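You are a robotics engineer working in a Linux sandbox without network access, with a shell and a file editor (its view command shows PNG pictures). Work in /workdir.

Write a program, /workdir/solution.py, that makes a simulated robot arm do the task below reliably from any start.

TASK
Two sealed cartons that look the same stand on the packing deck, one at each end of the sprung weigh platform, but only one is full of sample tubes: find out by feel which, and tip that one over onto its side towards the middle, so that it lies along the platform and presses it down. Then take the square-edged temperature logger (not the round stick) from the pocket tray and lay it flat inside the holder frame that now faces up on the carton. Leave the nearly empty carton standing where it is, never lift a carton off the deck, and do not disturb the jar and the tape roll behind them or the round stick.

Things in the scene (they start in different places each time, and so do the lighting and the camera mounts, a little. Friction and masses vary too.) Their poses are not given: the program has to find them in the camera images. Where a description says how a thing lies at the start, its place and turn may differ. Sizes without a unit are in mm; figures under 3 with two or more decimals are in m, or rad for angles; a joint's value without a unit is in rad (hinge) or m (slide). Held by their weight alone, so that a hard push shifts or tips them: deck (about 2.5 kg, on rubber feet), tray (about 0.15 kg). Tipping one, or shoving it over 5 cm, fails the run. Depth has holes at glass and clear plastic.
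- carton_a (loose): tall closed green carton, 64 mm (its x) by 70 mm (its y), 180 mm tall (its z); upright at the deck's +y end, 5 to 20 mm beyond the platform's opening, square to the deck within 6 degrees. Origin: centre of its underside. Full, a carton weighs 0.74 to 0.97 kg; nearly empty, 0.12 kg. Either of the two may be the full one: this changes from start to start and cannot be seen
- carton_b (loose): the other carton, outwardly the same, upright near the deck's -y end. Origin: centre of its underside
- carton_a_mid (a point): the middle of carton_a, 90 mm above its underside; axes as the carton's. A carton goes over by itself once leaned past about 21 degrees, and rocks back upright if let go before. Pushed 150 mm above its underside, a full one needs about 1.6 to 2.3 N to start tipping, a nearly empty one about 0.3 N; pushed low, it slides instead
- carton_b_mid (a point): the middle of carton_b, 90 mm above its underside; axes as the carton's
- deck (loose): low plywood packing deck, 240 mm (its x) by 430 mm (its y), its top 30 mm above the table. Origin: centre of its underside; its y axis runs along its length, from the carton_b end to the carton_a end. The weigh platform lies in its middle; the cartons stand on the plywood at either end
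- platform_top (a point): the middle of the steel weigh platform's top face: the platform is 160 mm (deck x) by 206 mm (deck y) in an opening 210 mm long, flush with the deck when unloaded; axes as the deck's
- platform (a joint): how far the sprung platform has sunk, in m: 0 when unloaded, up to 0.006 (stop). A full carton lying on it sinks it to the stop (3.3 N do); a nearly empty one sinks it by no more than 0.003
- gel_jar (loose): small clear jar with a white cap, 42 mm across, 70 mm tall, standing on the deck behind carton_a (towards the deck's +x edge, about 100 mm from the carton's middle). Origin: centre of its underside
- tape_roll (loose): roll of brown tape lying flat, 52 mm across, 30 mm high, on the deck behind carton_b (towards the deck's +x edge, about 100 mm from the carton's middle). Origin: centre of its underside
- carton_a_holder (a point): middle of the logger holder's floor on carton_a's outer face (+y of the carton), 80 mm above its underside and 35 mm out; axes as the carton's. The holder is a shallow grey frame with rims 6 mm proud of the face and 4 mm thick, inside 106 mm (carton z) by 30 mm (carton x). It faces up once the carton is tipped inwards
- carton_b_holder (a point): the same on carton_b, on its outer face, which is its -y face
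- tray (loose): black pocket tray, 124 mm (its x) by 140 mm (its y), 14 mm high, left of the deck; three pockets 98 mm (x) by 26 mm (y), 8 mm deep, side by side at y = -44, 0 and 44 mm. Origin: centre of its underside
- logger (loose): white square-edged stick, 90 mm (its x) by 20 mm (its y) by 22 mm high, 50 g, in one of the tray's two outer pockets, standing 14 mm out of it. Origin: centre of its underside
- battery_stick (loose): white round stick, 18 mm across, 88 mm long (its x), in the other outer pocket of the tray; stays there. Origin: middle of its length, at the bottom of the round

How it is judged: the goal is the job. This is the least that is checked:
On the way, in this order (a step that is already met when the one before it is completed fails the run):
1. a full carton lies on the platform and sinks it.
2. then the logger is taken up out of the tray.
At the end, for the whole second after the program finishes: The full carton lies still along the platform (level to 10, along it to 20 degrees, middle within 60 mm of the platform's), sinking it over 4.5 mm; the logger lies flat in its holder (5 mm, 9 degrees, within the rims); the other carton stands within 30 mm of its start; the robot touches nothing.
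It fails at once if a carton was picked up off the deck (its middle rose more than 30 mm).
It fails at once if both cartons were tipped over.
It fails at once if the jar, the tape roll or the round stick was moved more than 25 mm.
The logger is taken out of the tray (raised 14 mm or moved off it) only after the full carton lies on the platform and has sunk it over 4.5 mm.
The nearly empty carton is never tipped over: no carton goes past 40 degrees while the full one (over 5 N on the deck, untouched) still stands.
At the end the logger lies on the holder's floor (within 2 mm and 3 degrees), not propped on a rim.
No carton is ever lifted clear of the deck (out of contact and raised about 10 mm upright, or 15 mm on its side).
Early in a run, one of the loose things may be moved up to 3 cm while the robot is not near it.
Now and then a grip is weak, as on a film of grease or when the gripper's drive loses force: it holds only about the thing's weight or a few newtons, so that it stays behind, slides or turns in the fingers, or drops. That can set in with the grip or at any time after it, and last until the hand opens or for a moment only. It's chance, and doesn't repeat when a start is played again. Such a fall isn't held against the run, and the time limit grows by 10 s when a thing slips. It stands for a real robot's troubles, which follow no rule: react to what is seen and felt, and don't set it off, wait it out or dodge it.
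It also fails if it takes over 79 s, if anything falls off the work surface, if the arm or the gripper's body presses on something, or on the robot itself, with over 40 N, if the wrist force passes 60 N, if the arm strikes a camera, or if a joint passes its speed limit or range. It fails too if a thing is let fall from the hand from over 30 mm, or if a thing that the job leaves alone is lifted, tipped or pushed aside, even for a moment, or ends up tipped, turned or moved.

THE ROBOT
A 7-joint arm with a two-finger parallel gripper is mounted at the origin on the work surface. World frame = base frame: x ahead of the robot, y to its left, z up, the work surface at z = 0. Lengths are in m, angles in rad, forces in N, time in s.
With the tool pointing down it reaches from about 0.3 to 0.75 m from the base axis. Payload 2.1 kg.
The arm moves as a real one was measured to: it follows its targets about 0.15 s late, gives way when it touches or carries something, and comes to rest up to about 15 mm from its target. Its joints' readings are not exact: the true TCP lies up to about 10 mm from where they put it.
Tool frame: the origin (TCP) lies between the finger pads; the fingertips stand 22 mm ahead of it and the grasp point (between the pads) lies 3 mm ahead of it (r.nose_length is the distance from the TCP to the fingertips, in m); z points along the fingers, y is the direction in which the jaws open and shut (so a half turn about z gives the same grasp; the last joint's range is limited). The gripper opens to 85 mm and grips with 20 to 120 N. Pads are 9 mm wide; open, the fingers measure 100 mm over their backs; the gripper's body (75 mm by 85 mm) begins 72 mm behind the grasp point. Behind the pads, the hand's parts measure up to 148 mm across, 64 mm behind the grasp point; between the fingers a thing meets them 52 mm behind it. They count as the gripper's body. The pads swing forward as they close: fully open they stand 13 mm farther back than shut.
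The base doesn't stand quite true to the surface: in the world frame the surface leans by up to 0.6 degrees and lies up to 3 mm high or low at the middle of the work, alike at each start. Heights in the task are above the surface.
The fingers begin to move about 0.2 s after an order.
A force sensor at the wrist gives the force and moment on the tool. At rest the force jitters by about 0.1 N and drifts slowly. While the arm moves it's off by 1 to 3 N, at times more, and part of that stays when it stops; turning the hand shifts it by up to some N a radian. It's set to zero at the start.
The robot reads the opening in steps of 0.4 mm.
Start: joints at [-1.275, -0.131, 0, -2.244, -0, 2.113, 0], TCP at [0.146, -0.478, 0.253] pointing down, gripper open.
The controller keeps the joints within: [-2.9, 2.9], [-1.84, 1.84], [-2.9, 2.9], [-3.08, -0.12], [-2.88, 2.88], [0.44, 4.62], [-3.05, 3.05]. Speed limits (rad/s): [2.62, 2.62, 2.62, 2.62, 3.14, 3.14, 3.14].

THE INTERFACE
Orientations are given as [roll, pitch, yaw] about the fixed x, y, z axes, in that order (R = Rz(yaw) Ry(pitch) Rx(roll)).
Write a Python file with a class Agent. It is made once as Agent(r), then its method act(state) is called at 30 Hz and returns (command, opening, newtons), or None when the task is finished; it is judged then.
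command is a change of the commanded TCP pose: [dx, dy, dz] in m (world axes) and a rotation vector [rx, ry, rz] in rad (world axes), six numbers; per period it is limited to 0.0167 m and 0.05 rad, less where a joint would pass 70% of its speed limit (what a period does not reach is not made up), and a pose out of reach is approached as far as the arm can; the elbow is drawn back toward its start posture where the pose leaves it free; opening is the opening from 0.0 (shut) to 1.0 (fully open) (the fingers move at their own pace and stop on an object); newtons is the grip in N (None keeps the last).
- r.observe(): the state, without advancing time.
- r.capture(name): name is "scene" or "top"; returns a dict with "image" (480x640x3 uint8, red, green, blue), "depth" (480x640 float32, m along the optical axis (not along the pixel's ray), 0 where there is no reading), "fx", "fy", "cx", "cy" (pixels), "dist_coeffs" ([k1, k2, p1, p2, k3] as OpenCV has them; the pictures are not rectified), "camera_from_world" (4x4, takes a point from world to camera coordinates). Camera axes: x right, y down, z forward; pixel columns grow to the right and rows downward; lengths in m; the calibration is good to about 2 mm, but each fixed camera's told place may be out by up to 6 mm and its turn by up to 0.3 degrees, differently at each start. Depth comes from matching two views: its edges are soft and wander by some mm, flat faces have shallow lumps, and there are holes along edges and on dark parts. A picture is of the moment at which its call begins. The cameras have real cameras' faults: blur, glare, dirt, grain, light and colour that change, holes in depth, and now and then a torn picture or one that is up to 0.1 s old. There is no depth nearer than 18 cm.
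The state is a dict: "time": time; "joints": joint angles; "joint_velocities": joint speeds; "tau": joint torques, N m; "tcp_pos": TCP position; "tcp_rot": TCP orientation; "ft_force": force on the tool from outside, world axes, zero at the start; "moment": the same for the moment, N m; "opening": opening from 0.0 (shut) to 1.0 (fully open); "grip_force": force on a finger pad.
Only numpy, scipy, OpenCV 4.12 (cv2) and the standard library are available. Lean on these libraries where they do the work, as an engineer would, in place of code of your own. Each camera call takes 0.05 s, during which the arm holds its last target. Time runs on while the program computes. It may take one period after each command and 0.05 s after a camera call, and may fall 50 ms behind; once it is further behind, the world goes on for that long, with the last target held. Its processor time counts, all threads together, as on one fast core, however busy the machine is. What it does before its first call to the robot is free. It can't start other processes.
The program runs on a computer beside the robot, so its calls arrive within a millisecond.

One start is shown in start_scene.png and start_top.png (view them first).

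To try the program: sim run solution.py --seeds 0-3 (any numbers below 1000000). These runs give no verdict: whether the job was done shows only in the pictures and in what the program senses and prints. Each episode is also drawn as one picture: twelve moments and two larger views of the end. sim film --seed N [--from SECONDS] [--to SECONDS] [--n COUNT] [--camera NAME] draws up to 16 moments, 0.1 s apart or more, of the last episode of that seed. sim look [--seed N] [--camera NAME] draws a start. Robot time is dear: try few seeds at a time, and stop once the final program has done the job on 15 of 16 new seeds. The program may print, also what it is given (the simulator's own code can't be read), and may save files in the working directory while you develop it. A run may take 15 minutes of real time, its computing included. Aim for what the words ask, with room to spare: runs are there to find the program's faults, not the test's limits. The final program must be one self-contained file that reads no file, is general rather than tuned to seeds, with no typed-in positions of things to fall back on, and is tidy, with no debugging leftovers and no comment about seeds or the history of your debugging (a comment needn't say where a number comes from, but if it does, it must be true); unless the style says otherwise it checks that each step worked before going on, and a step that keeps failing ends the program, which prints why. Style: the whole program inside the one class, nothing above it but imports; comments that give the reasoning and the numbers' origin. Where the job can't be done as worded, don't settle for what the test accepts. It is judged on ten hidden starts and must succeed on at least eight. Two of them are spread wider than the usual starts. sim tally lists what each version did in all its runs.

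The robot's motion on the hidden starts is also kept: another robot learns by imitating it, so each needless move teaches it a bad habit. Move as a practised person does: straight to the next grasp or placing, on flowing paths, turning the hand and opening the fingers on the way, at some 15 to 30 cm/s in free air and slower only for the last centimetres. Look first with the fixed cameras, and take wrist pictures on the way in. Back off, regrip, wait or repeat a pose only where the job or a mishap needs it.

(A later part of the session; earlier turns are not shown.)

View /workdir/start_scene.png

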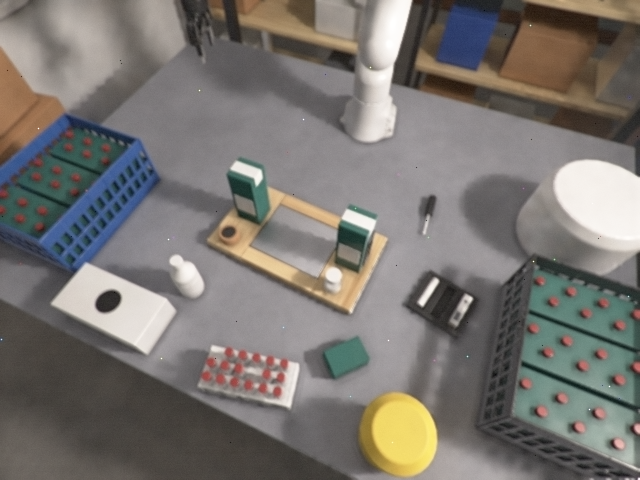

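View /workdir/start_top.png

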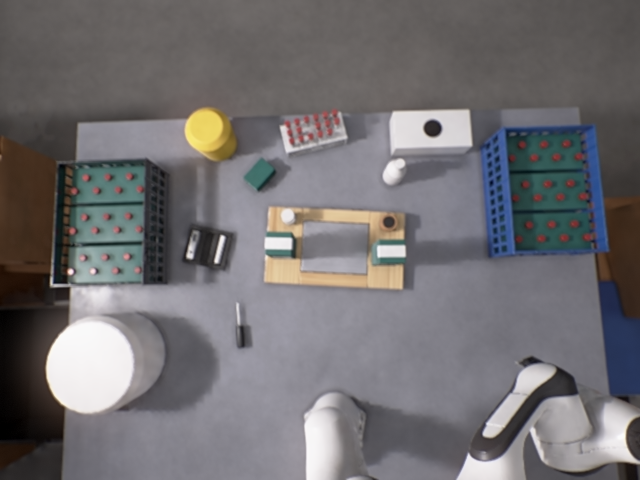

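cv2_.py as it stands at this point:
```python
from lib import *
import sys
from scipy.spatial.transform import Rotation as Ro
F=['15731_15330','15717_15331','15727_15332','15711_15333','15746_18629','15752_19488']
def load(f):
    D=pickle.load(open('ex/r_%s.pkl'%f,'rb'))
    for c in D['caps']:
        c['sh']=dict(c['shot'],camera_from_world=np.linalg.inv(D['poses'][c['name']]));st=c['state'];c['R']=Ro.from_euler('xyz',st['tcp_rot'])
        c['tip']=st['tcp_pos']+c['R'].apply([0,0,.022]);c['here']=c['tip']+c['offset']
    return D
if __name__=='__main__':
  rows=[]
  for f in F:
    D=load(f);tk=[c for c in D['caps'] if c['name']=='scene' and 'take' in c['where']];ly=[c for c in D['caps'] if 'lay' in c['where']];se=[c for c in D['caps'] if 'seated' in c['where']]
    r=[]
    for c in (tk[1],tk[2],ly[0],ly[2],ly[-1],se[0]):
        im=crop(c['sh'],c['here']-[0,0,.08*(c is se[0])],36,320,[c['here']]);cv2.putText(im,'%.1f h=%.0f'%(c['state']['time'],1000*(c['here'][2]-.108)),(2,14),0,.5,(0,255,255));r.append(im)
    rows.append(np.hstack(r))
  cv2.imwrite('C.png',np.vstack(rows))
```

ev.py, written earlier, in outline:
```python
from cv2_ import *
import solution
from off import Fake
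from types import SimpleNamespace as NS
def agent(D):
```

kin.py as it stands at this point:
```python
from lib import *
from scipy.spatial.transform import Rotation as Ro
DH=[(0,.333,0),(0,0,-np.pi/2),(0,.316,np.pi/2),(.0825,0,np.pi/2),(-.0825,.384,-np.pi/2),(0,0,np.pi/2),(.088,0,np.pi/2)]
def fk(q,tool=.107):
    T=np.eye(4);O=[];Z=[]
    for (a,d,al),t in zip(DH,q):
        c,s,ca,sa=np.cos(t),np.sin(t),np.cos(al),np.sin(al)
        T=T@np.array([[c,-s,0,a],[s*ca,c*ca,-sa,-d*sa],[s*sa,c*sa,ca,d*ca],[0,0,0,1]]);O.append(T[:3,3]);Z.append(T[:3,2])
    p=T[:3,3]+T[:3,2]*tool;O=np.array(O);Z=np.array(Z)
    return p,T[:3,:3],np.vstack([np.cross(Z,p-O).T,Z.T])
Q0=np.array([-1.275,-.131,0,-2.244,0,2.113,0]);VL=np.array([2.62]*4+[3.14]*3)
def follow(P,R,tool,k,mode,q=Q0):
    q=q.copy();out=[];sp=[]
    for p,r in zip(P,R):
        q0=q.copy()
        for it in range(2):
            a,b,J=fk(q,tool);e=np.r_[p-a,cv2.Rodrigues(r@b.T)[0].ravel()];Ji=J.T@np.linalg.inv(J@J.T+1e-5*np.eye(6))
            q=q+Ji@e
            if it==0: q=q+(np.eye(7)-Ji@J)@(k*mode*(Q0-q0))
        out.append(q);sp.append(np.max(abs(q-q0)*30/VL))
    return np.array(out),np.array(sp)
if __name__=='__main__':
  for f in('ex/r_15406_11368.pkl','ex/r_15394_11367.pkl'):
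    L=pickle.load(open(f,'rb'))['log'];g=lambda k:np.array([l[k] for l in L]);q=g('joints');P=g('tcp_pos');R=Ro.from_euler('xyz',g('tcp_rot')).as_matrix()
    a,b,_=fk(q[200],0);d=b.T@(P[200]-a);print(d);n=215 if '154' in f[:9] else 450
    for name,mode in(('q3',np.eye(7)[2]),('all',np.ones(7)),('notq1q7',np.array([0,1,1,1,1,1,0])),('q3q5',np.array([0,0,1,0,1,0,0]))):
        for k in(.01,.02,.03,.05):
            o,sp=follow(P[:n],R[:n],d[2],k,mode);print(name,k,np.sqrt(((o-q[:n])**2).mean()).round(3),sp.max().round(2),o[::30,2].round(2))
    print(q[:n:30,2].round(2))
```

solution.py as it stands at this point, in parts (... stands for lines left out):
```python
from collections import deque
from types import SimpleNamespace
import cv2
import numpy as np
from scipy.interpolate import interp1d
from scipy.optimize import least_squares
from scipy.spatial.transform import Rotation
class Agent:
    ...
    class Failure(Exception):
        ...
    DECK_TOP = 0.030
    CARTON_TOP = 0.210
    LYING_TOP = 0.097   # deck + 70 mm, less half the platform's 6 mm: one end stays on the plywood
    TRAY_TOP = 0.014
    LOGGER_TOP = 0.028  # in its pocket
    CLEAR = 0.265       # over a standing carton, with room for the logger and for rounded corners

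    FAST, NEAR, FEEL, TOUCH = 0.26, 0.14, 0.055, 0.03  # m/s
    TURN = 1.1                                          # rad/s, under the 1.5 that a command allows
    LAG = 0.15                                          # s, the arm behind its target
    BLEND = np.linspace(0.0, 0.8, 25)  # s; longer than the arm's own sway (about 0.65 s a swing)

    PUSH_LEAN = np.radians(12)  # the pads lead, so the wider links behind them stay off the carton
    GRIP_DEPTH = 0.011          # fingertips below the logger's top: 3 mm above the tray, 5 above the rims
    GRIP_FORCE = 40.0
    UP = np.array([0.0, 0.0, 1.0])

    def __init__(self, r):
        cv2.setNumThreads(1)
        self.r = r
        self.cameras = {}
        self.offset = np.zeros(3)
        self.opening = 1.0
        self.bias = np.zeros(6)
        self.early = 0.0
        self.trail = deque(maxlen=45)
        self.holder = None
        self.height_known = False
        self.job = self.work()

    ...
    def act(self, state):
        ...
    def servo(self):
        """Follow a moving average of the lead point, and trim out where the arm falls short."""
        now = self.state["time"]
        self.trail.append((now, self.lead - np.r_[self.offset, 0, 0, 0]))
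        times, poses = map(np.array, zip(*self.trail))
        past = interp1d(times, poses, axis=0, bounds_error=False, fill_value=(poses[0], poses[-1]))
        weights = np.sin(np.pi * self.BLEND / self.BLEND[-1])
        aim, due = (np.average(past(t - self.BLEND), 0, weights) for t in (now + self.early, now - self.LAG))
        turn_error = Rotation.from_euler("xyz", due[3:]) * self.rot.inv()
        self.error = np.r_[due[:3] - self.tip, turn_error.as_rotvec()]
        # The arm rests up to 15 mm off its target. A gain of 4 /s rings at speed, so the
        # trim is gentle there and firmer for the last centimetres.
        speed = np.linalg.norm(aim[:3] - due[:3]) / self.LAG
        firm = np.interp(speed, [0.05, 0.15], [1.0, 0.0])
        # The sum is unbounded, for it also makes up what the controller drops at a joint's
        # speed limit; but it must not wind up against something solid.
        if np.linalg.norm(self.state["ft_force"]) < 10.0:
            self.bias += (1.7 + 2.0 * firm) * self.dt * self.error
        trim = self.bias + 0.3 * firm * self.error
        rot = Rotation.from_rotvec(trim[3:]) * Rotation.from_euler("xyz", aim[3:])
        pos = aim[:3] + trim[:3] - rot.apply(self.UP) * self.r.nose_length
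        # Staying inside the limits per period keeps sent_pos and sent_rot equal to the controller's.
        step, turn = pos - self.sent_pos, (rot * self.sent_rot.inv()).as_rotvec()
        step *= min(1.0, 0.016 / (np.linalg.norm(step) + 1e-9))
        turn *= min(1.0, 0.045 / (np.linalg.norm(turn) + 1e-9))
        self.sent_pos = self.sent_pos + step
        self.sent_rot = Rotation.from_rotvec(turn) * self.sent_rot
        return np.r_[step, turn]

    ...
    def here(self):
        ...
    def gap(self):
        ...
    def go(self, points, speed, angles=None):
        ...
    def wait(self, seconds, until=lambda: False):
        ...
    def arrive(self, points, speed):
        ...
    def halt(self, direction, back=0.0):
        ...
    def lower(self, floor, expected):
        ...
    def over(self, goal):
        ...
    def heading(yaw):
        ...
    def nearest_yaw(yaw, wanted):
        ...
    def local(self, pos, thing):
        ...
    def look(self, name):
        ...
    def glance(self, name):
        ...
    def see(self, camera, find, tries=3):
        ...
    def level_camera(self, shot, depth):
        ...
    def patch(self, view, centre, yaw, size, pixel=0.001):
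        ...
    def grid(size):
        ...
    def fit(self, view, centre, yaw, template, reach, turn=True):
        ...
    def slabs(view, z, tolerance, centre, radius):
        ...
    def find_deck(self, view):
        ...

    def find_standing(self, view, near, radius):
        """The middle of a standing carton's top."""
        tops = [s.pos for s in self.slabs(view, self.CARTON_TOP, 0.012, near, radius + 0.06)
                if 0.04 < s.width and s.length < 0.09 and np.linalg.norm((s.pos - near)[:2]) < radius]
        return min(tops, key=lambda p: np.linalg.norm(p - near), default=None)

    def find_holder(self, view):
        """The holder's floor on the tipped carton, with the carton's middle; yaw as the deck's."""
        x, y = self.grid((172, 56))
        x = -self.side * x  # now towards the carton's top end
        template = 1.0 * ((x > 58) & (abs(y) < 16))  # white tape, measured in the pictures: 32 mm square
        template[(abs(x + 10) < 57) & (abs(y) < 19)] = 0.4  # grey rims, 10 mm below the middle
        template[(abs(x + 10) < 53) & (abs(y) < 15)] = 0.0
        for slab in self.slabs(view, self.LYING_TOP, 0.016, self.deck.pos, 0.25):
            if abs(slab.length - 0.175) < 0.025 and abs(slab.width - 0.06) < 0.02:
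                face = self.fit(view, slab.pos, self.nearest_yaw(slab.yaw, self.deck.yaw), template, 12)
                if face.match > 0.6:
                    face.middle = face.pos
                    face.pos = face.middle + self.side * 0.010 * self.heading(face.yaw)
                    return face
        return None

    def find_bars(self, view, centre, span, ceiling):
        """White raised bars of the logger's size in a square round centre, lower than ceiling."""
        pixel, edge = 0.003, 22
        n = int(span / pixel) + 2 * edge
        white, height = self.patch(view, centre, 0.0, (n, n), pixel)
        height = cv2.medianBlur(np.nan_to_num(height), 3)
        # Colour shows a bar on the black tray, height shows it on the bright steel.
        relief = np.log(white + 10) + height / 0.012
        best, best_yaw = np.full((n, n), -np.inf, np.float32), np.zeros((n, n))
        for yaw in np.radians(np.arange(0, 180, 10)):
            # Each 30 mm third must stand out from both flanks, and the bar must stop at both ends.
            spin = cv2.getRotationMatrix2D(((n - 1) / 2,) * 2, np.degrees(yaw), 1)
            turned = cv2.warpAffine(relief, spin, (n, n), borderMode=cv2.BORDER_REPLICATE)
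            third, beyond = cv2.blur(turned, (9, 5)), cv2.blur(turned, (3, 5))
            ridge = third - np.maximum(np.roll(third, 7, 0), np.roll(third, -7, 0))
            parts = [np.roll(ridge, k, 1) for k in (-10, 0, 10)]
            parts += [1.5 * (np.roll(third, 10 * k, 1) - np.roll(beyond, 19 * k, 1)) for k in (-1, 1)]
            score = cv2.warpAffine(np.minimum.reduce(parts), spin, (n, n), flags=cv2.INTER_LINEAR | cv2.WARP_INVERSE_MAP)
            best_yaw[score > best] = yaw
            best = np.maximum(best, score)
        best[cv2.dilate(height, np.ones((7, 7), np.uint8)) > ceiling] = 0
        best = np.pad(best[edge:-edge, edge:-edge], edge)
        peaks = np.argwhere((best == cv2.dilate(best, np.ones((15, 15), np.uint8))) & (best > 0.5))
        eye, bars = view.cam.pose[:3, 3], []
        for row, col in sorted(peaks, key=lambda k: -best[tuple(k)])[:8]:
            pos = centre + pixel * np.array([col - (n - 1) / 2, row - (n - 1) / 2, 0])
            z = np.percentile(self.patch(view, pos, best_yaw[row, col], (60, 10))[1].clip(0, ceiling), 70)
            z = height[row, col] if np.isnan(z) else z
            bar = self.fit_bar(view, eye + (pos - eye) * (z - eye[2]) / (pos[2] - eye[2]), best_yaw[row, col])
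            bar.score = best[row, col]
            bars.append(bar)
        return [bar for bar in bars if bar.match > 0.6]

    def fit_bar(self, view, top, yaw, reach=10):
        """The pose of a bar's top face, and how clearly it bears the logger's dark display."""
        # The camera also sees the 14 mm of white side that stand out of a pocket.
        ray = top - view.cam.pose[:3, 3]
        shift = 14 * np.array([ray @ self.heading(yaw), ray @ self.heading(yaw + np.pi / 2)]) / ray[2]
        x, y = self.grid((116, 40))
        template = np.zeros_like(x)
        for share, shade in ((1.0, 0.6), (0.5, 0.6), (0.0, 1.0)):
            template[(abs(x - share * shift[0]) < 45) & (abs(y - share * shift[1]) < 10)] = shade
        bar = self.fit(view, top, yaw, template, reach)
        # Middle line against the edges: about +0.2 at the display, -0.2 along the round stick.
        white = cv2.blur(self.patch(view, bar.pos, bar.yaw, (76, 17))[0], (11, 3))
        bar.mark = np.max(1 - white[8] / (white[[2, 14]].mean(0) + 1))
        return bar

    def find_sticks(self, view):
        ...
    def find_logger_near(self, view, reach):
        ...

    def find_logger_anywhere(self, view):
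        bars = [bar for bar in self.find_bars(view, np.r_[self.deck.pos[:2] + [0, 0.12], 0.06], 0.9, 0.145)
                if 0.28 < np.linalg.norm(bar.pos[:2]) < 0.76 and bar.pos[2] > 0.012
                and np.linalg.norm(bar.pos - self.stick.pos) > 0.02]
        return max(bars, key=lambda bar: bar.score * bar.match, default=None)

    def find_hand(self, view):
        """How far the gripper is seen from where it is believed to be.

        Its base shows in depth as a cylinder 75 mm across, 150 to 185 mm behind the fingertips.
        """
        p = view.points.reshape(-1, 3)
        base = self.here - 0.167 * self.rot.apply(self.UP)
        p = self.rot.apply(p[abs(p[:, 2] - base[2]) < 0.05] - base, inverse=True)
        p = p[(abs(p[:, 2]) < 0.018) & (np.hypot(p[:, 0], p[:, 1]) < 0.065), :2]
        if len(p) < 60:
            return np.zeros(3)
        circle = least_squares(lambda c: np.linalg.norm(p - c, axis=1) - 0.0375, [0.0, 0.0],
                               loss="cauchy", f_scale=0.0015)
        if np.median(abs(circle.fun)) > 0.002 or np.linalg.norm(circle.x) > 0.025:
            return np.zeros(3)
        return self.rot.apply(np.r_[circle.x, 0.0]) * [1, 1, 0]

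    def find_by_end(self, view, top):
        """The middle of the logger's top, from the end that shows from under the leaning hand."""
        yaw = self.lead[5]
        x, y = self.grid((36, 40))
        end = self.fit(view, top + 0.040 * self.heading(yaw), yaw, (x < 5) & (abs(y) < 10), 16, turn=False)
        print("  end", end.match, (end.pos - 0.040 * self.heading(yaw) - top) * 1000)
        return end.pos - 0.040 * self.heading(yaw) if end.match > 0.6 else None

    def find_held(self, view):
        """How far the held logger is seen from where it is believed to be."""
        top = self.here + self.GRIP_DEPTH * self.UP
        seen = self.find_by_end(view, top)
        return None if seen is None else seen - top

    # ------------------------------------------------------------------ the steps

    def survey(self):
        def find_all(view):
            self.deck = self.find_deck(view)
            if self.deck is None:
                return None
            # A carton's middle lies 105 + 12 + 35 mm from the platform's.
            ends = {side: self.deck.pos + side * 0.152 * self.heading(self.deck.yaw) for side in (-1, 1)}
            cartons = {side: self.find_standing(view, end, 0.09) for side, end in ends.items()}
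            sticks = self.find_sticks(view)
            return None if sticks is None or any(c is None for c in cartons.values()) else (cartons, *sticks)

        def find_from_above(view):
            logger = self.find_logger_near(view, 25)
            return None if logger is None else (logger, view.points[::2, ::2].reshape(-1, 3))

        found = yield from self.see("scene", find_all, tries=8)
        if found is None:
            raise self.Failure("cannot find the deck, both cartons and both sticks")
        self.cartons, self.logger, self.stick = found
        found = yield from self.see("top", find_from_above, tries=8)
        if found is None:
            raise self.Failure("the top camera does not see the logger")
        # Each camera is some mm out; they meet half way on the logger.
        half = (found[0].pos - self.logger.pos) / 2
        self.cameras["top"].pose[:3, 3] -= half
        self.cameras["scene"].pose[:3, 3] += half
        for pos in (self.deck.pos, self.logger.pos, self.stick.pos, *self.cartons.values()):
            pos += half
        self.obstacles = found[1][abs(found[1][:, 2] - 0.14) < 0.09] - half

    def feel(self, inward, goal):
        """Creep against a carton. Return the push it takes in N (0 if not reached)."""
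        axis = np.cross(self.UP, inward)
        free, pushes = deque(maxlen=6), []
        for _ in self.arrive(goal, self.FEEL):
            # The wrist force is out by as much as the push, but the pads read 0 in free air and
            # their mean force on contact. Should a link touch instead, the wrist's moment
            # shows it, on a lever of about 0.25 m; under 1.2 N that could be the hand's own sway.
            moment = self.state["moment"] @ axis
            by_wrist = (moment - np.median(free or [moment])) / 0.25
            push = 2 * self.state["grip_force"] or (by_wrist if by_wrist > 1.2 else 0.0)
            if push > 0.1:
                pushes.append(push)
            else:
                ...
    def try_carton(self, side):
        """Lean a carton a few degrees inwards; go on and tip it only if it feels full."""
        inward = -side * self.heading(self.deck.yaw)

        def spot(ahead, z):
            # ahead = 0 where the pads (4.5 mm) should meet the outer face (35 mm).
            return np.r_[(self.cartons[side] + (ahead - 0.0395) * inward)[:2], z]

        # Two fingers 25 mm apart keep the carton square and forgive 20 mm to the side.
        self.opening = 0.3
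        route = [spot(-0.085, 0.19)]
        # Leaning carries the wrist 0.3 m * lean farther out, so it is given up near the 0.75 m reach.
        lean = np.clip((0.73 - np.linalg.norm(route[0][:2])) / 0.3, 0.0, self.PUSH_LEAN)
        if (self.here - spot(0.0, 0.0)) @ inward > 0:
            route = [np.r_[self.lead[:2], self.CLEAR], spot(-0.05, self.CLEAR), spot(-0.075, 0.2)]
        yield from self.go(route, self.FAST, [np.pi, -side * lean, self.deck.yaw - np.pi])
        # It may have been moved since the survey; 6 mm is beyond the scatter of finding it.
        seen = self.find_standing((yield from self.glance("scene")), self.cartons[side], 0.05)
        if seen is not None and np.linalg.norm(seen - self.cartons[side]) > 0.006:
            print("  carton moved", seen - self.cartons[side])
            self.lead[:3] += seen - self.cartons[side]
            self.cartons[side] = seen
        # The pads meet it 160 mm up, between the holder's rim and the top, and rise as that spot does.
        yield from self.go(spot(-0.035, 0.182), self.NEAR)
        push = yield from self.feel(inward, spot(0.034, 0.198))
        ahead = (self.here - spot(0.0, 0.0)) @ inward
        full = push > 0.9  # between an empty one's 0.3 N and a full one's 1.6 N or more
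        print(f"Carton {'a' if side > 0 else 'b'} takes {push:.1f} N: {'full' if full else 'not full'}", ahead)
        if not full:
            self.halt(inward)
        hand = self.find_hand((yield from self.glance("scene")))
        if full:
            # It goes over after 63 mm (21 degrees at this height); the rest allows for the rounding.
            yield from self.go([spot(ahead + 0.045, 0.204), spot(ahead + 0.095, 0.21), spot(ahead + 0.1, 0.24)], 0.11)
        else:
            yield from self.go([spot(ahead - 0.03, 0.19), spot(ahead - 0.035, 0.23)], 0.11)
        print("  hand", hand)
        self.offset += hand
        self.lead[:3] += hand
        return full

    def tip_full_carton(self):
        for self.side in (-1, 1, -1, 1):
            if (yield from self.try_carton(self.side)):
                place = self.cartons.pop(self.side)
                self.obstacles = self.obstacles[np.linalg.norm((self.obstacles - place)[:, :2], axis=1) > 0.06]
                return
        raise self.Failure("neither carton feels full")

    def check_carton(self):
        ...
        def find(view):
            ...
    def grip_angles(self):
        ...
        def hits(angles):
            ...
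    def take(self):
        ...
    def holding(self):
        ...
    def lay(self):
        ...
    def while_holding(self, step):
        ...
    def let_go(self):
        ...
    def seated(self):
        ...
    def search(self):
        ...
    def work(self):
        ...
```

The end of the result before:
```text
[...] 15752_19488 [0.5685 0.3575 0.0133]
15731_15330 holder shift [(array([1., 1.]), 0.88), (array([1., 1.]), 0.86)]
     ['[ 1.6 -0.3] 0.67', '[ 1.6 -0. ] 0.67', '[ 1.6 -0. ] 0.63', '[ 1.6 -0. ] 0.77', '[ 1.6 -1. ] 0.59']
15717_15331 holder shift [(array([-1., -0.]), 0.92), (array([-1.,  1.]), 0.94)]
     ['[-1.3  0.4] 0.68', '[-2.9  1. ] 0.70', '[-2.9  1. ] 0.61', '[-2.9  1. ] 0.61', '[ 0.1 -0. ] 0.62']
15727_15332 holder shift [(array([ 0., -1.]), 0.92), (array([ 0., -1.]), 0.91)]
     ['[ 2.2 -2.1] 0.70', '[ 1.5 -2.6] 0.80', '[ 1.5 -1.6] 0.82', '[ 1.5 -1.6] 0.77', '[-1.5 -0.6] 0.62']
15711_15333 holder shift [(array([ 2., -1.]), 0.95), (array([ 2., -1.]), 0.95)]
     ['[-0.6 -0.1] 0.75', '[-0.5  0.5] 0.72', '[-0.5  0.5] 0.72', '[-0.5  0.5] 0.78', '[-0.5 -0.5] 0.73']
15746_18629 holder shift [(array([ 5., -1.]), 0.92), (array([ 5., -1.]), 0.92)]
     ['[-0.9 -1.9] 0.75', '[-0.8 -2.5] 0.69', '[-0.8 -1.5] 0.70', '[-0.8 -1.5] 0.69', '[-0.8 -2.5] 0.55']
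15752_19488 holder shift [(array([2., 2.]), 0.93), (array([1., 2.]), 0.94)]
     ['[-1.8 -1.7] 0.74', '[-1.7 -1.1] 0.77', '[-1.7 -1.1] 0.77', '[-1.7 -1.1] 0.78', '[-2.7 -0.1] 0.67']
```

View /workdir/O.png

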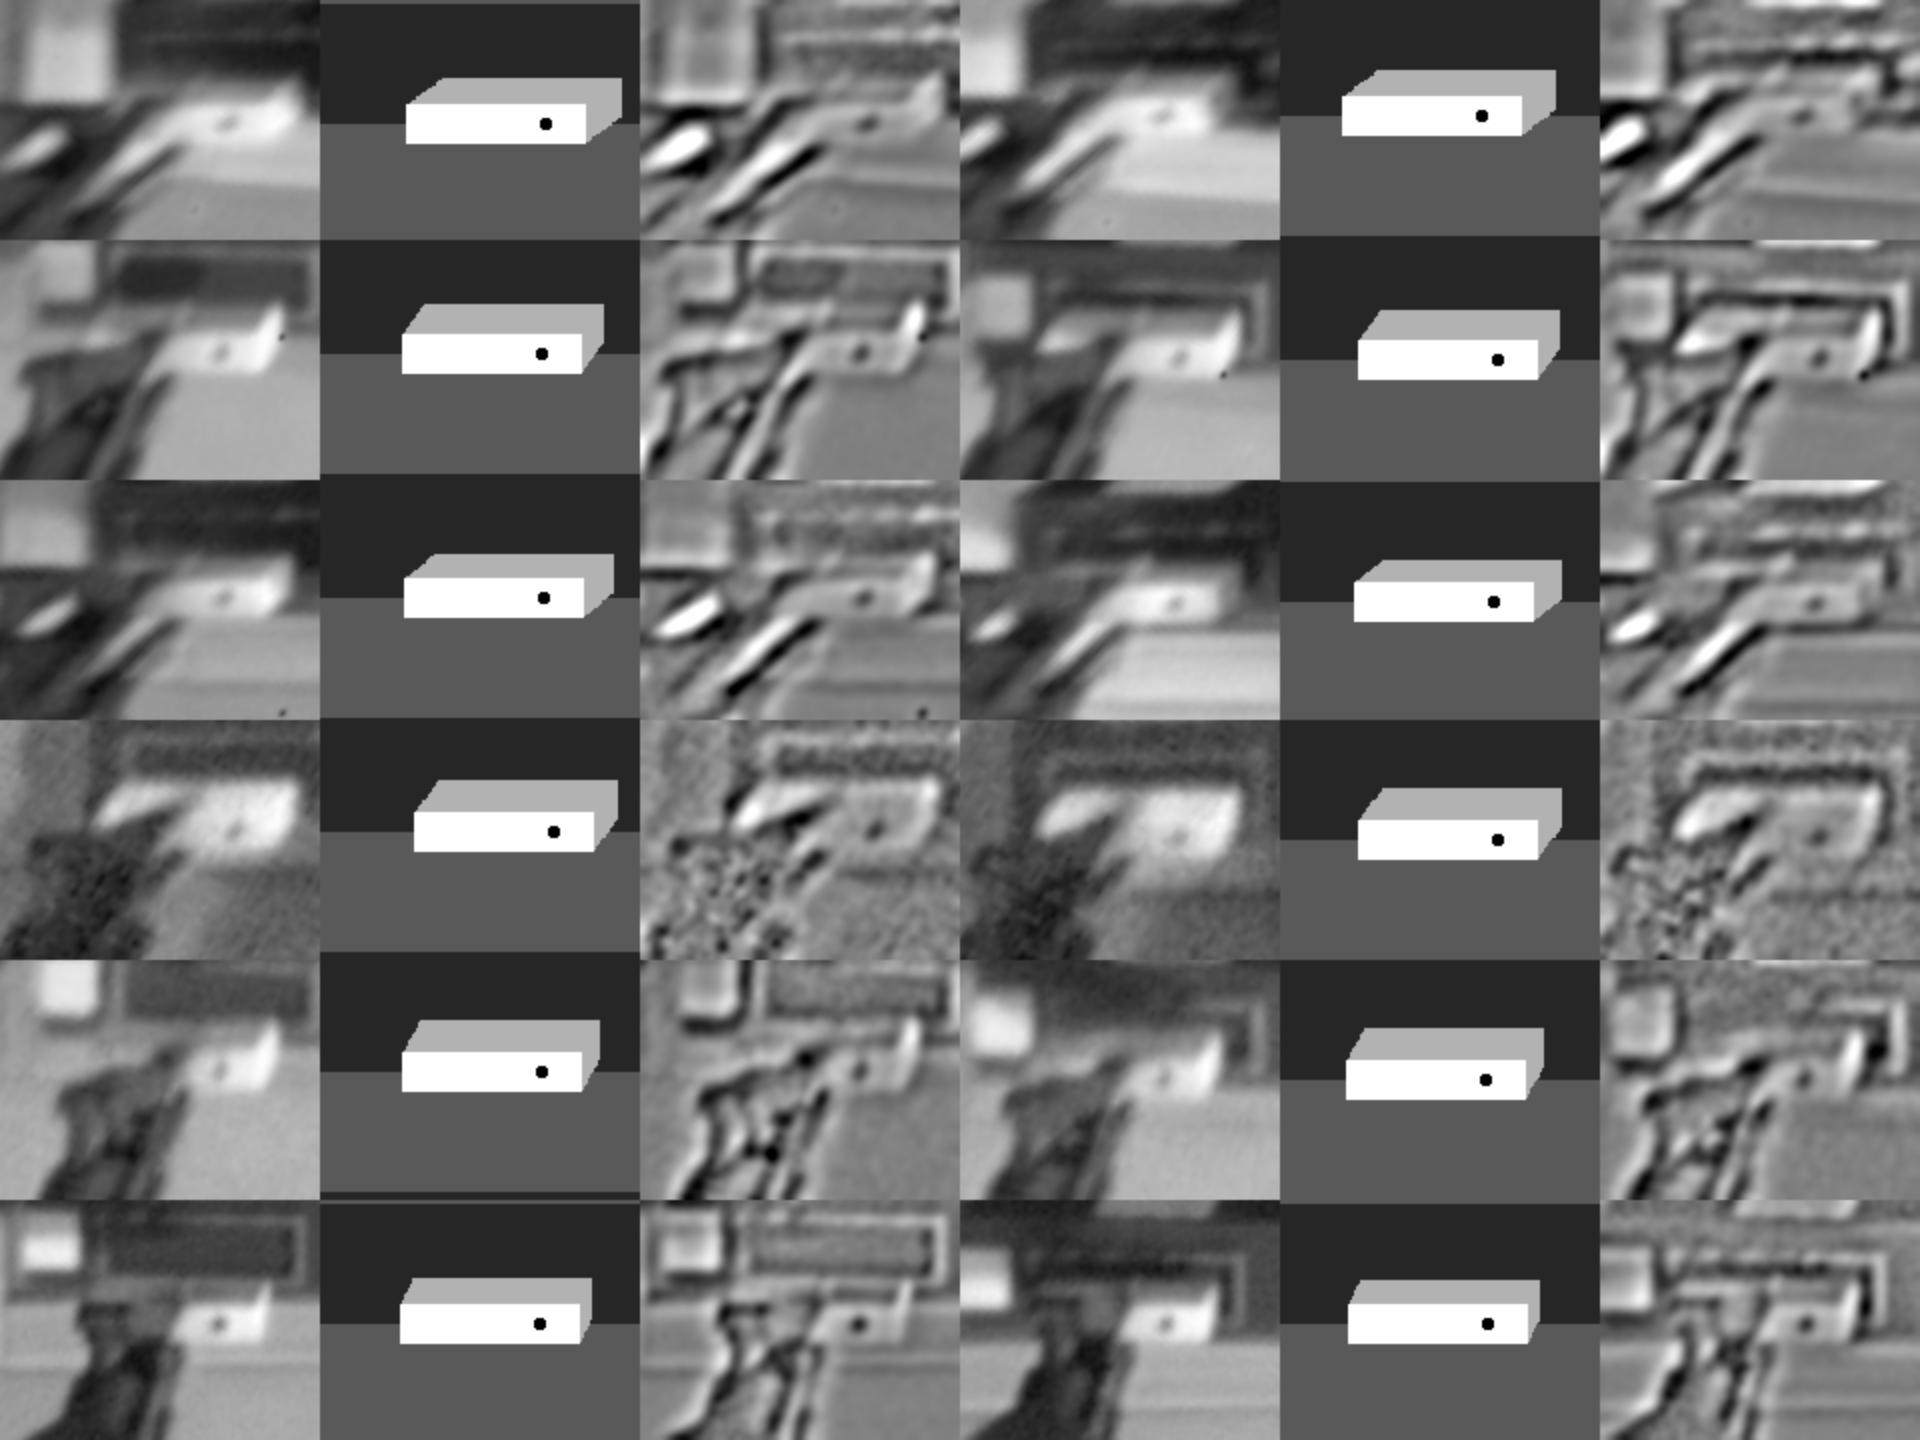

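```bash
cd /workdir; cat > rg.py <<'E'
from cv2_ import *
X=[];Y=[];W=[]
for f in F:
    L=load(f)['log'];g=lambda k:np.array([l[k] for l in L]);t=g('time');p=g('tip');e=g('error')[:,:3];b=g('bias')[:,:3]
    v=np.gradient(p,t,axis=0);firm=np.interp(np.linalg.norm(v,axis=1),[.05,.15],[1,0]);trim=b+.3*firm[:,None]*e
    u=np.array([np.interp(t-.15,t,trim[:,k]) for k in range(3)]).T+e;s=np.zeros(3)
    for i in range(1,len(t)):
        r=np.r_[p[i,:2]/np.linalg.norm(p[i,:2]),0];B=np.array([r,np.cross([0,0,1],r),[0,0,1]]);vv=B@v[i]
        s=np.clip(s+B@(p[i]-p[i-1])/.001,-1,1)
        if np.linalg.norm(vv)>.015 and abs(L[i]['ft_force'][2])<3: X.append(np.r_[s,vv/(np.linalg.norm(vv)+.005),vv,1]);Y.append(B@u[i])
X=np.array(X);Y=np.array(Y)*1000;print(Y.std(0))
for c in([0,1,2,9],[3,4,5,9],[3,4,5,6,7,8,9],[2,9]):
    w=np.linalg.lstsq(X[:,c],Y,rcond=None)[0];print(c,(Y-X[:,c]@w).std(0));print(w.round(1))
E
python3 rg.py
```

```text
[7.7704 4.1046 4.8416]
[0, 1, 2, 9] [4.621  3.534  3.5183]
[[ 3.9 -0.2 -0.2]
 [-0.3  2.3 -0.3]
 [-4.2  0.2  3.3]
 [-0.7  1.2  1.7]]
[3, 4, 5, 9] [3.7678 3.1449 2.6015]
[[13.9  0.6 -1.9]
 [-0.3  4.  -0.7]
 [-7.6  0.9  6.8]
 [-0.7  0.8  1.8]]
[3, 4, 5, 6, 7, 8, 9] [2.9688 3.1187 2.1787]
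[[  3.2  -0.2   0. ]
 [ -1.1   2.8   0.6]
 [ -4.1   0.5   2.6]
 [ 67.1   5.7  -2.8]
 [  0.5   6.4  -4.4]
 [-23.6   3.5  34.7]
 [ -0.2   0.8   1.4]]
[2, 9] [5.7326 4.1038 3.5364]
[[-5.4  0.1  3.4]
 [-0.9  1.7  1.6]]
```

```bash
cd /workdir; python3 - <<'E'
s=open('solution.py').read()
def rep(a,b):
    global s
    assert a in s,a
    s=s.replace(a,b)
def block(a,b,new):
    global s
    i=s.index(a);j=s.index(b,i) if b else len(s);s=s[:i]+new+s[j:]
rep("0.055, 0.03  # m/s","0.06, 0.028  # m/s")
block("    PUSH_LEAN =","    def __init__",'''    # Joint friction holds the hand back. Fitted to recorded moves, in the axes outwards, sideways
    # and up: m of extra command for the direction of travel, and s of extra lag for the velocity.
    STICK = np.array([[3.2, 0.0, -4.1], [0.0, 2.8, 0.0], [0.0, 0.0, 2.6]]) / 1000
    DRAG = np.array([[0.06, 0.0, -0.02], [0.0, 0.0, 0.0], [0.0, 0.0, 0.03]])

    PUSH_LEAN = np.radians(12)  # the pads lead, so the wider links behind them stay off the carton
    GRIP_DEPTH = 0.010          # fingertips below the logger's top: clear of the tray and the rims
    GRIP_OPEN = 0.48            # 41 mm: 10 mm free on each side, and both tips land on the tray
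    GRIP_FORCE = 40.0
    UP = np.array([0.0, 0.0, 1.0])

''')
rep("        self.holder = None\n","        self.way = np.zeros(3)\n")
block("        aim, due =","        # Staying inside",'''        aim, before, self.due = (np.average(past(now + t - self.BLEND), 0, weights)
                                 for t in (self.early, self.early - 0.05, -self.LAG))
        velocity = (aim[:3] - before[:3]) / 0.05
        speed = np.linalg.norm(velocity) + 1e-9
        # Friction turns round within the first mm of a new direction and stays so at rest.
        self.way += (velocity / speed - self.way) * min(1.0, speed * self.dt / 0.001)
        axes = Rotation.from_euler("z", np.arctan2(aim[1], aim[0])).as_matrix()
        friction = axes @ (self.STICK @ axes.T @ self.way + self.DRAG @ axes.T @ velocity)
        # The rest is summed up from the error. A gain of 4 /s makes the arm sway at speed, so it is
        # gentle there and firmer for the last centimetres. The sum is unbounded, for it also makes
        # up what the controller drops at a joint's speed limit, but stops against something solid.
        turn_error = Rotation.from_euler("xyz", self.due[3:]) * self.rot.inv()
        self.error = np.r_[self.due[:3] - self.tip, turn_error.as_rotvec()]
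        if np.linalg.norm(self.state["ft_force"]) < 10.0:
            self.bias += np.interp(speed, [0.04, 0.12], [3.2, 1.7]) * self.dt * self.error
        rot = Rotation.from_rotvec(self.bias[3:]) * Rotation.from_euler("xyz", aim[3:])
        pos = aim[:3] + friction + self.bias[:3] - rot.apply(self.UP) * self.r.nose_length
''')
block("    def halt(","    def lower",'''    def halt(self, lift=0.0):
        """Give up the travel still under way and stay here, or at once a little higher."""
        stay = np.r_[self.tip + lift * self.UP, self.due[3:]]
        for _, pose in self.trail:
            pose[:] = stay
        self.lead = stay + np.r_[self.offset, 0, 0, 0]
        if lift:
            self.way = self.UP.copy()

''')
# perception
block("    def find_holder","    def find_bars",'''    def slant(self, view, pos, yaw):
        """How far a point 1 mm below pos appears shifted in a patch there, along and across."""
        ray = view.cam.pose[:3, 3] - pos
        return np.array([ray @ self.heading(yaw), ray @ self.heading(yaw + np.pi / 2)]) / ray[2]

    def fit_face(self, view, middle, yaw, turn):
        """Match the lying carton's upper face by its white tape and the holder's grey rims."""
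        x, y = self.grid((172, 56))
        slant = self.slant(view, middle, yaw)

        def at(height):  # the first coordinate runs towards the carton's top end
            return -self.side * (x + height * slant[0]), abs(y + height * slant[1])

        u, v = at(-2.5)  # the tape is on the sunk end; measured in the pictures, it is 32 mm square
        template = 1.0 * ((u > 58) & (v < 16))
        for height, shade in ((1, 0.23), (3, 0.3), (6, 0.4)):
            u, v = at(height)
            template[(abs(u + 10) < 57) & (v < 19) & ((abs(u + 10) > 53) | (v > 15))] = shade
        return self.fit(view, middle, yaw, template, 12, turn)

    def find_lying(self, view):
        """The middle of the tipped carton's upper face; yaw as the deck's."""
        for slab in self.slabs(view, self.LYING_TOP, 0.016, self.deck.pos, 0.25):
            if abs(slab.length - 0.175) < 0.025 and abs(slab.width - 0.06) < 0.02:
                face = self.fit_face(view, slab.pos, self.nearest_yaw(slab.yaw, self.deck.yaw), True)
                if face.match > 0.6:
                    return face
        return None

''')
block("        ray = top - view.cam","        x, y = self.grid((116","        shift = 14 * self.slant(view, top, yaw)\n")
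block("    def find_hand","    # ------------------------------------------------------------------ the steps",'''    def find_hand(self, view):
        """How far the hand is seen from where it is believed to be (0 if it is not seen well).

        Its base shows in depth as a cylinder 75 mm across, 150 to 185 mm behind the fingertips.
        """
        p = view.points.reshape(-1, 3)
        p = p[(abs(p[:, 2] - self.here[2] - 0.12) < 0.09) & (abs(p[:, 1] - self.here[1]) < 0.15)]
        p = self.rot.apply(p - self.here, inverse=True)
        base = p[(abs(p[:, 2] + 0.167) < 0.018) & (np.hypot(p[:, 0], p[:, 1]) < 0.065), :2]
        if len(base) < 60:
            return np.zeros(3)
        circle = least_squares(lambda c: np.linalg.norm(base - c, axis=1) - 0.0375, [0.0, 0.0],
                               loss="cauchy", f_scale=0.0015)
        x, y = circle.x
        if np.median(abs(circle.fun)) > 0.002 or np.hypot(x, y) > 0.025:
            return np.zeros(3)
        # With the jaws side-on, a lug on the wrist hides one flank of the base and pulls the fit
        # over by about 4 mm; but then both knuckles show, and their middle counts for more.
        knuckles = p[(abs(p[:, 2] + 0.08) < 0.02) & (abs(p[:, 0] - x) < 0.03) & (abs(p[:, 1] - y) < 0.09), 1]
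        if abs(self.slant(view, self.here, self.lead[5])[1]) < 0.35 and len(knuckles) > 100:
            middle = np.percentile(knuckles, [5, 95]).mean()
            y = (y + 2 * middle) / 3 if abs(middle - y) < 0.012 else y
        return self.rot.apply([x, y, 0.0]) * [1, 1, 0]

    def find_end(self, view, top, yaw):
        """The middle of the logger's top, as told by the half that points along yaw.

        In the hand or the holder it lies in shadow and before bright wood, so only edges and
        print are compared. The print, as measured in the pictures: a 6 mm dot on one half, a
        21 by 10 mm display on the other, both 25 mm from the middle; none on the other faces.
        """
        def edges(image):
            return cv2.GaussianBlur(image, (0, 0), 1.5) - cv2.GaussianBlur(image, (0, 0), 6)

        size, reach = (160, 120), 12
        x, y = self.grid(size)
        slant = self.slant(view, top, yaw)
        box = np.where(y * slant[1] > 0, 0.15, 0.35)  # carton on the near side, deck beyond
        for depth in range(22, -1, -2):
            box[(abs(x - depth * slant[0]) < 45) & (abs(y - depth * slant[1]) < 10)] = 0.7 if depth else 1.0
        picture = edges(np.sqrt(self.patch(view, top, yaw, size)[0]))
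        # From 15 mm out, clear of the fingers, to just beyond the outline.
        rows = 45 + int(min(0, 22 * slant[1])), 75 + int(max(0, 22 * slant[1]))
        cols = 95, 132 + int(max(0, 22 * slant[0]))
        picture = picture[rows[0] - reach:rows[1] + reach, cols[0] - reach:cols[1] + reach]
        fits = []
        for ink in (1.0 * (np.hypot(x - 25, y) < 3), 0.55 * ((abs(x - 25) < 10.5) & (abs(y) < 5)), 0.0):
            template = edges(cv2.GaussianBlur(np.float32(box - ink), (0, 0), 2))[slice(*rows), slice(*cols)]
            _, match, _, corner = cv2.minMaxLoc(cv2.matchTemplate(picture, template, cv2.TM_CCOEFF_NORMED))
            fits.append((match, corner))
        match, corner = max(fits)
        du, dv = (np.array(corner) - reach) / 1000
        print("    end", np.round([f[0] for f in fits], 2), du, dv)
        if match < 0.45 or max(abs(du), abs(dv)) * 1000 >= reach:
            return None
        return top + du * self.heading(yaw) + dv * self.heading(yaw + np.pi / 2)

    def find_held(self, view, height):
        """How far the held logger, its top at this height, is seen from where it is believed to be."""
        top = np.r_[self.here[:2], height]
        seen = self.find_end(view, top, self.holder.yaw)
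        return np.zeros(3) if seen is None else seen - top

    def update_cartons(self, view):
        """A carton may have been moved since the survey; 6 mm is beyond the scatter of finding it."""
        for side, known in self.cartons.items():
            seen = self.find_standing(view, known, 0.05)
            if seen is not None and np.linalg.norm(seen - known) > 0.006:
                print("  carton moved", side, seen - known)
                self.cartons[side] = seen

''')
block("        # It may have been moved since the survey","        # The pads meet it",'''        self.update_cartons((yield from self.glance("scene")))
''')
rep("            self.halt(inward)\n","            self.halt()\n")
block("    def tip_full_carton",None,'''    def tip_full_carton(self, sides):
        for self.side in sides:
            if (yield from self.try_carton(self.side)):
                self.stood = self.cartons.pop(self.side)
                self.obstacles = self.obstacles[np.linalg.norm((self.obstacles - self.stood)[:, :2], axis=1) > 0.06]
                return
        raise self.Failure("no carton feels full")

    def shove(self, face, way, half, distance):
        """Slide the lying carton: push low, with both fingers, on its side that is half from the middle."""
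        behind = np.r_[(face.pos - (half + 0.04) * way)[:2], 0.065]
        above = behind + 0.11 * self.UP
        yaw = self.nearest_yaw(np.arctan2(way[1], way[0]), -np.pi / 4)
        self.opening = 0.3 if half > 0.05 else 0.9  # wide along the long side, to square it too
        yield from self.go(np.r_[self.lead[:2], above[2]], self.FAST)
        yield from self.go([*self.over(above), above], self.FAST, [np.pi, 0.0, yaw])
        yield from self.go(behind, self.NEAR)
        # The upright fingers touch 13 mm ahead of their middle.
        end = behind + (0.04 - 0.013 + distance) * way
        yield from self.arrive(end, self.FEEL)
        yield from self.go([end - 0.02 * way, end - 0.02 * way + 0.11 * self.UP], self.NEAR)

    def lay_carton(self):
        """Tip the full carton, then check it from over the tray, where the arm is out of the picture."""
        def find(view):
            self.deck = self.find_deck(view) or self.deck
            return self.find_lying(view)

        yield from self.tip_full_carton((-1, 1, -1, 1))
        for _ in range(4):
            scene = yield from self.reach_for_logger()
            face = yield from self.see("top", find, tries=5)
            if face is None:
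                self.cartons[self.side] = self.find_standing(scene, self.stood, 0.1)
                if self.cartons[self.side] is None:
                    raise self.Failure("the full carton neither stands nor lies with its holder up")
                yield from self.go(self.lead[:3] + 0.1 * self.UP, self.FAST)
                yield from self.tip_full_carton([self.side])
                continue
            along, across = self.local(face.pos, self.deck)
            print("  holder", face.match, along, across, np.degrees(face.yaw - self.deck.yaw))
            # Overhanging the platform's side (80 mm) it would rest on the plywood; with its middle
            # over 48 mm back, too little of its weight would be on the platform.
            if abs(across) + 0.032 + 0.09 * abs(np.sin(face.yaw - self.deck.yaw)) > 0.077:
                way = -np.sign(across) * self.heading(self.deck.yaw + np.pi / 2)
                yield from self.shove(face, way, 0.032, abs(across))
            elif abs(along) > 0.048:
                yield from self.shove(face, -np.sign(along) * self.heading(self.deck.yaw), 0.09, abs(along) - 0.02)
            else:
                # The top camera gives the better yaw. The place is taken from the scene camera,
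                # which will watch the logger go in, so that its errors cancel.
                same = self.fit_face(scene, face.pos, face.yaw, False)
                print("  scene", same.match, same.pos - face.pos)
                middle = same.pos if same.match > 0.7 else face.pos
                self.holder = SimpleNamespace(pos=middle + self.side * 0.010 * self.heading(face.yaw), yaw=face.yaw)
                return
        raise self.Failure("the full carton will not lie on the platform")

    def grip_angles(self):
        """The hand's angles for taking the logger: upright, unless it must roll away from something."""
        near = self.obstacles - (self.logger.pos - self.GRIP_DEPTH * self.UP)
        near = near[np.hypot(near[:, 0], near[:, 1]) < 0.15]
        swept = np.vstack([near - lift * self.UP for lift in (0.0, 0.04, 0.08, 0.12)])

        def hits(angles):
            x, y, z = Rotation.from_euler("xyz", angles).apply(swept, inverse=True).T
            # Half the part-open hand with 10 mm to spare, by distance behind the fingertips.
            wide = np.interp(-z, [0.03, 0.07, 0.11, 0.13], [0.04, 0.076, 0.076, 0.055])
            thick = np.interp(-z, [0.03, 0.09, 0.11], [0.02, 0.03, 0.05])
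            return np.count_nonzero((z < 0) & (abs(y) < wide) & (abs(x) < thick)) // 5

        # The pocket's 6 mm of play lets the logger roll this far as the pads square it.
        yaw = self.nearest_yaw(self.logger.yaw, -np.pi / 6)
        return min(([np.pi + np.radians(roll), 0.0, yaw] for roll in (0, -5, 5, -10, 10, -14, 14)), key=hits)

    def reach_for_logger(self):
        """Bring the open fingers down to just over the logger; return the last scene picture."""
        self.opening = self.GRIP_OPEN
        view = yield from self.glance("scene")
        self.update_cartons(view)
        seen = self.find_logger_near(view, 38)  # the tray may have been moved by 30 mm
        if seen and np.linalg.norm(seen.pos - self.logger.pos) > 0.004: print("  logger moved", seen.pos - self.logger.pos)
        self.logger = seen or self.logger
        above = self.logger.pos + 0.12 * self.UP
        yield from self.go([*self.over(above), above], self.FAST, self.grip_angles())
        yield from self.go(self.logger.pos + 0.04 * self.UP, self.NEAR)
        # Hand and logger in one picture, taken as the hand comes straight down: neither the
        # camera's errors nor a stale picture spoil the aim.
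        view = yield from self.glance("scene")
        hand = self.find_hand(view)
        self.offset += hand
        seen = self.find_logger_near(view, 38)
        print("  hand", hand, "logger", seen and (seen.pos - self.logger.pos, seen.match), np.degrees(self.lead[3:]))
        self.logger = seen or self.logger
        self.lead[:2], self.lead[5] = self.logger.pos[:2], self.nearest_yaw(self.logger.yaw, self.lead[5])
        yield
        self.update_cartons(view)
        yield from self.go(self.logger.pos + 0.008 * self.UP, 0.08)
        return view

    def close(self):
        """Shut the fingers; return whether they have the logger, and firmly."""
        self.opening = 0.0
        yield from self.wait(0.9, until=lambda: self.firm() and self.holding())
        self.seat = self.here[2] - (self.logger.pos[2] - 0.022)  # fingertips above its underside
        print("  grip", self.gap, self.state["grip_force"], self.here - self.logger.pos)
        return self.firm() and self.holding()

    def holding(self):
        """The logger is 20 mm wide and 22 high; without it the fingers shut."""
        return 0.012 < self.gap < 0.028

    def firm(self):
        return self.state["grip_force"] > self.GRIP_FORCE / 2

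    def grip(self):
        top = self.logger.pos[2]
        if self.height_known:
            if (yield from self.lower(top - self.GRIP_DEPTH, top)):
                self.halt(lift=0.004)
        else:
            # Heights may be 15 mm out and the logger shows only 14 mm: the tray is found by touch.
            if not (yield from self.lower(self.TRAY_TOP - 0.022, top + 0.01)):
                raise self.Failure("the fingertips do not find the tray")
            print("  touch", self.here - self.logger.pos)
            # A rolled hand touches with its lower finger, 25 mm from the middle.
            self.offset[2] = self.TRAY_TOP + 0.025 * abs(np.sin(self.lead[3])) - self.tip[2]
            self.height_known = True
            # The pads swing 3 mm forward as they shut, and would drag the tray if they touched it.
            self.halt(lift=0.0045)
            yield from self.wait(0.1)
        return (yield from self.close())

    def regrip(self):
        """The grip has gone weak just as the logger is raised: put it back and take hold afresh."""
        print("The grip is weak; gripping again")
        self.halt()
        yield from self.arrive(self.logger.pos + (self.seat - 0.022) * self.UP, self.FEEL)
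        self.opening = self.GRIP_OPEN
        yield from self.wait(0.7, until=lambda: self.gap > 0.032)
        return (yield from self.close())

    def carry(self):
        """Take the logger to the holder and set it down, still gripped; return whether it landed."""
        seat = self.holder.pos + self.seat * self.UP
        above = seat + 0.06 * self.UP
        yield from self.go(self.lead[:3] + 0.045 * self.UP, 0.11)  # straight up out of the pocket
        route = self.over(above) or [np.r_[0.75 * self.lead[:2] + 0.25 * above[:2], above[2] + 0.01]]
        yield from self.go([*route, above], self.FAST, [np.pi, 0.0, self.holder.yaw - np.pi])
        yield from self.go(seat + 0.03 * self.UP, 0.08)
        yield from self.go(seat + 0.02 * self.UP, self.TOUCH)
        # The rims leave 5 mm to each side and the joints' readings are out by more. The hand
        # is found to about 3 mm, and from there the logger itself to about 1 mm.
        view = yield from self.glance("scene")
        self.offset += self.find_hand(view)
        self.offset += self.find_held(view, self.here[2] - self.seat + 0.022)
        floor = seat[2] + 0.0035  # a landing below this is on the floor; the rims are 6 mm high
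        for tries_left in (2, 1, 0):
            if not (yield from self.lower(seat[2] - 0.012, seat[2] + 0.0085)):
                return False
            self.halt()
            landed = self.here[2]
            print("  down", (self.here - seat) * 1000)
            if landed < floor or not tries_left:
                break
            # Either it is on a rim or it has slid down in the fingers. The slanting view cannot tell
            # (6 mm up looks like 4 mm across), so its top is taken to be half way between the two.
            self.offset += self.find_held((yield from self.glance("scene")), self.holder.pos[2] + 0.025)
            along, across = self.local(self.here, self.holder)
            if abs(along) < 0.005 and abs(across) < 0.002:
                self.halt()
                break
            print("The logger landed high; setting it down again")
            floor = max(floor, landed - 0.004)
            self.halt(lift=0.006)
            yield from self.arrive(np.r_[seat[:2], landed + 0.008], self.FEEL)
        return True

    def deliver(self):
        """Carry the logger while watching the grip; return whether it was set down."""
        for _ in range(3):
            carry = self.carry()
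            # Once it is well up, going on is safer with a weak grip than any detour.
            while self.holding() and (self.firm() or np.linalg.norm(self.here - self.logger.pos) > 0.02):
                try:
                    yield next(carry)
                except StopIteration as done:
                    return done.value
            if not self.holding():
                print("The logger slipped out of the fingers")
                return False
            if not (yield from self.regrip()):
                return False
        return False

    def let_go(self):
        """Open, and rise until the scene camera sees the whole logger."""
        if self.holding():
            self.opening = 0.55
            yield from self.wait(0.6, until=lambda: self.gap > 0.024)
        yield from self.go(self.lead[:3] + 0.1 * self.UP, 0.2)
        yield from self.wait(0.7)

    def find_seated(self, view):
        """The logger, if both ends are within the rims: 8 mm of play along, 5 across, 2 for the camera."""
        top = self.holder.pos + 0.022 * self.UP
        ends = [self.find_end(view, top, self.holder.yaw + turn) for turn in (0, np.pi)]
        print("  seated", [None if end is None else self.local(end, self.holder) for end in ends])
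        if any(end is None or np.any(abs(self.local(end, self.holder)) > [0.010, 0.007]) for end in ends):
            return None
        return self.fit_bar(view, np.mean(ends, axis=0), self.holder.yaw, 4)

    def search(self):
        """Find the logger after a mishap; step out of the cameras' way only if need be."""
        for hidden in (False, True):
            if hidden:
                # Back to the left of the deck, close to the base.
                yield from self.arrive([np.r_[self.lead[:2], 0.3], 0.38 * self.heading(1.1) + 0.32 * self.UP], self.FAST)
            for camera in ("scene", "top"):
                seen = yield from self.see(camera, self.find_logger_anywhere, tries=2)
                if seen is not None:
                    print("  found", camera, seen)
                    self.logger = seen
                    return
        raise self.Failure("the logger is not to be seen within reach")

    def work(self):
        yield from self.survey()
        yield from self.lay_carton()
        for tries_left in (3, 2, 1, 0):
            landed = (yield from self.grip()) and (yield from self.deliver())
            yield from self.let_go()
            logger = landed and (yield from self.see("scene", self.find_seated))
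            if logger:
                print("Done: the logger lies in the holder of the full carton", logger.mark)
                return
            if tries_left:
                yield from self.search()
                yield from self.reach_for_logger()
        raise self.Failure("the logger would not go into the holder")
''')
open('solution.py','w').write(s)
E
cat > ev4.py <<'E'
from ev import *
import time
for f in F+['15406_11368']:
    D=load(f);A=agent(D);c=[c for c in D['caps'] if 'seated' in c['where'] and c['name']=='scene'][0];v=view(A,c);t=time.process_time();b=A.find_seated(v);print(b and b.mark,time.process_time()-t)
    tk=[c for c in D['caps'] if c['name']=='scene' and 'take' in c['where']];v=view(A,tk[1]);A.lead=np.r_[0,0,0,0,0,tk[1]['state']['tcp_rot'][2]];t=time.process_time();print(A.find_hand(v),time.process_time()-t)
E
python3 ev4.py
```

```text
    end [0.64 0.54 0.68] -0.005 -0.004
    end [0.8  0.8  0.81] 0.005 0.001
  seated [array([-0.005, -0.004]), array([-0.005, -0.001])]
0.18550605 0.01390621000000003
[-0.0014 -0.0043  0.    ] 0.0065800030000000564
    end [0.63 0.55 0.67] 0.008 -0.002
    end [0.69 0.74 0.67] -0.005 0.002
  seated [array([ 0.008, -0.002]), array([ 0.005, -0.002])]
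0.15595663 0.012611909000000088
[-0.0003  0.0023  0.    ] 0.0049607959999999895
    end [0.58 0.5  0.68] -0.005 0.004
    end [0.75 0.76 0.73] -0.002 -0.003
  seated [array([-0.005,  0.004]), array([0.002, 0.003])]
0.23929363 0.012543175999999878
[-0.003  -0.0026  0.    ] 0.005983271000000068
    end [0.72 0.64 0.72] 0.003 -0.002
    end [0.71 0.81 0.67] -0.005 0.001
  seated [array([ 0.003, -0.002]), array([ 0.005, -0.001])]
0.14549863 0.012896001000000101
[-0.0062 -0.0072 -0.    ] 0.006977100000000069
    end [0.55 0.47 0.6 ] 0.0 -0.003
    end [0.61 0.66 0.61] 0.0 0.0
  seated [array([ 0.   , -0.003]), array([0., 0.])]
0.10381025 0.009207111000000046
[ 0.0001 -0.0063 -0.    ] 0.0046277789999999985
    end [0.66 0.51 0.68] -0.002 0.003
    end [0.76 0.78 0.75] 0.001 0.0
  seated [array([-0.002,  0.003]), array([-0.001, -0.   ])]
0.20176375 0.013328098000000121
[ 0.001  -0.0016 -0.    ] 0.006030679999999844
    end [0.5  0.42 0.6 ] 0.008 0.004
    end [0.7  0.59 0.81] -0.007 -0.004
  seated [array([0.008, 0.004]), array([0.007, 0.004])]
-0.021475911 0.012470656999999719
[-0.0041 -0.006  -0.    ] 0.005988823999999671
```

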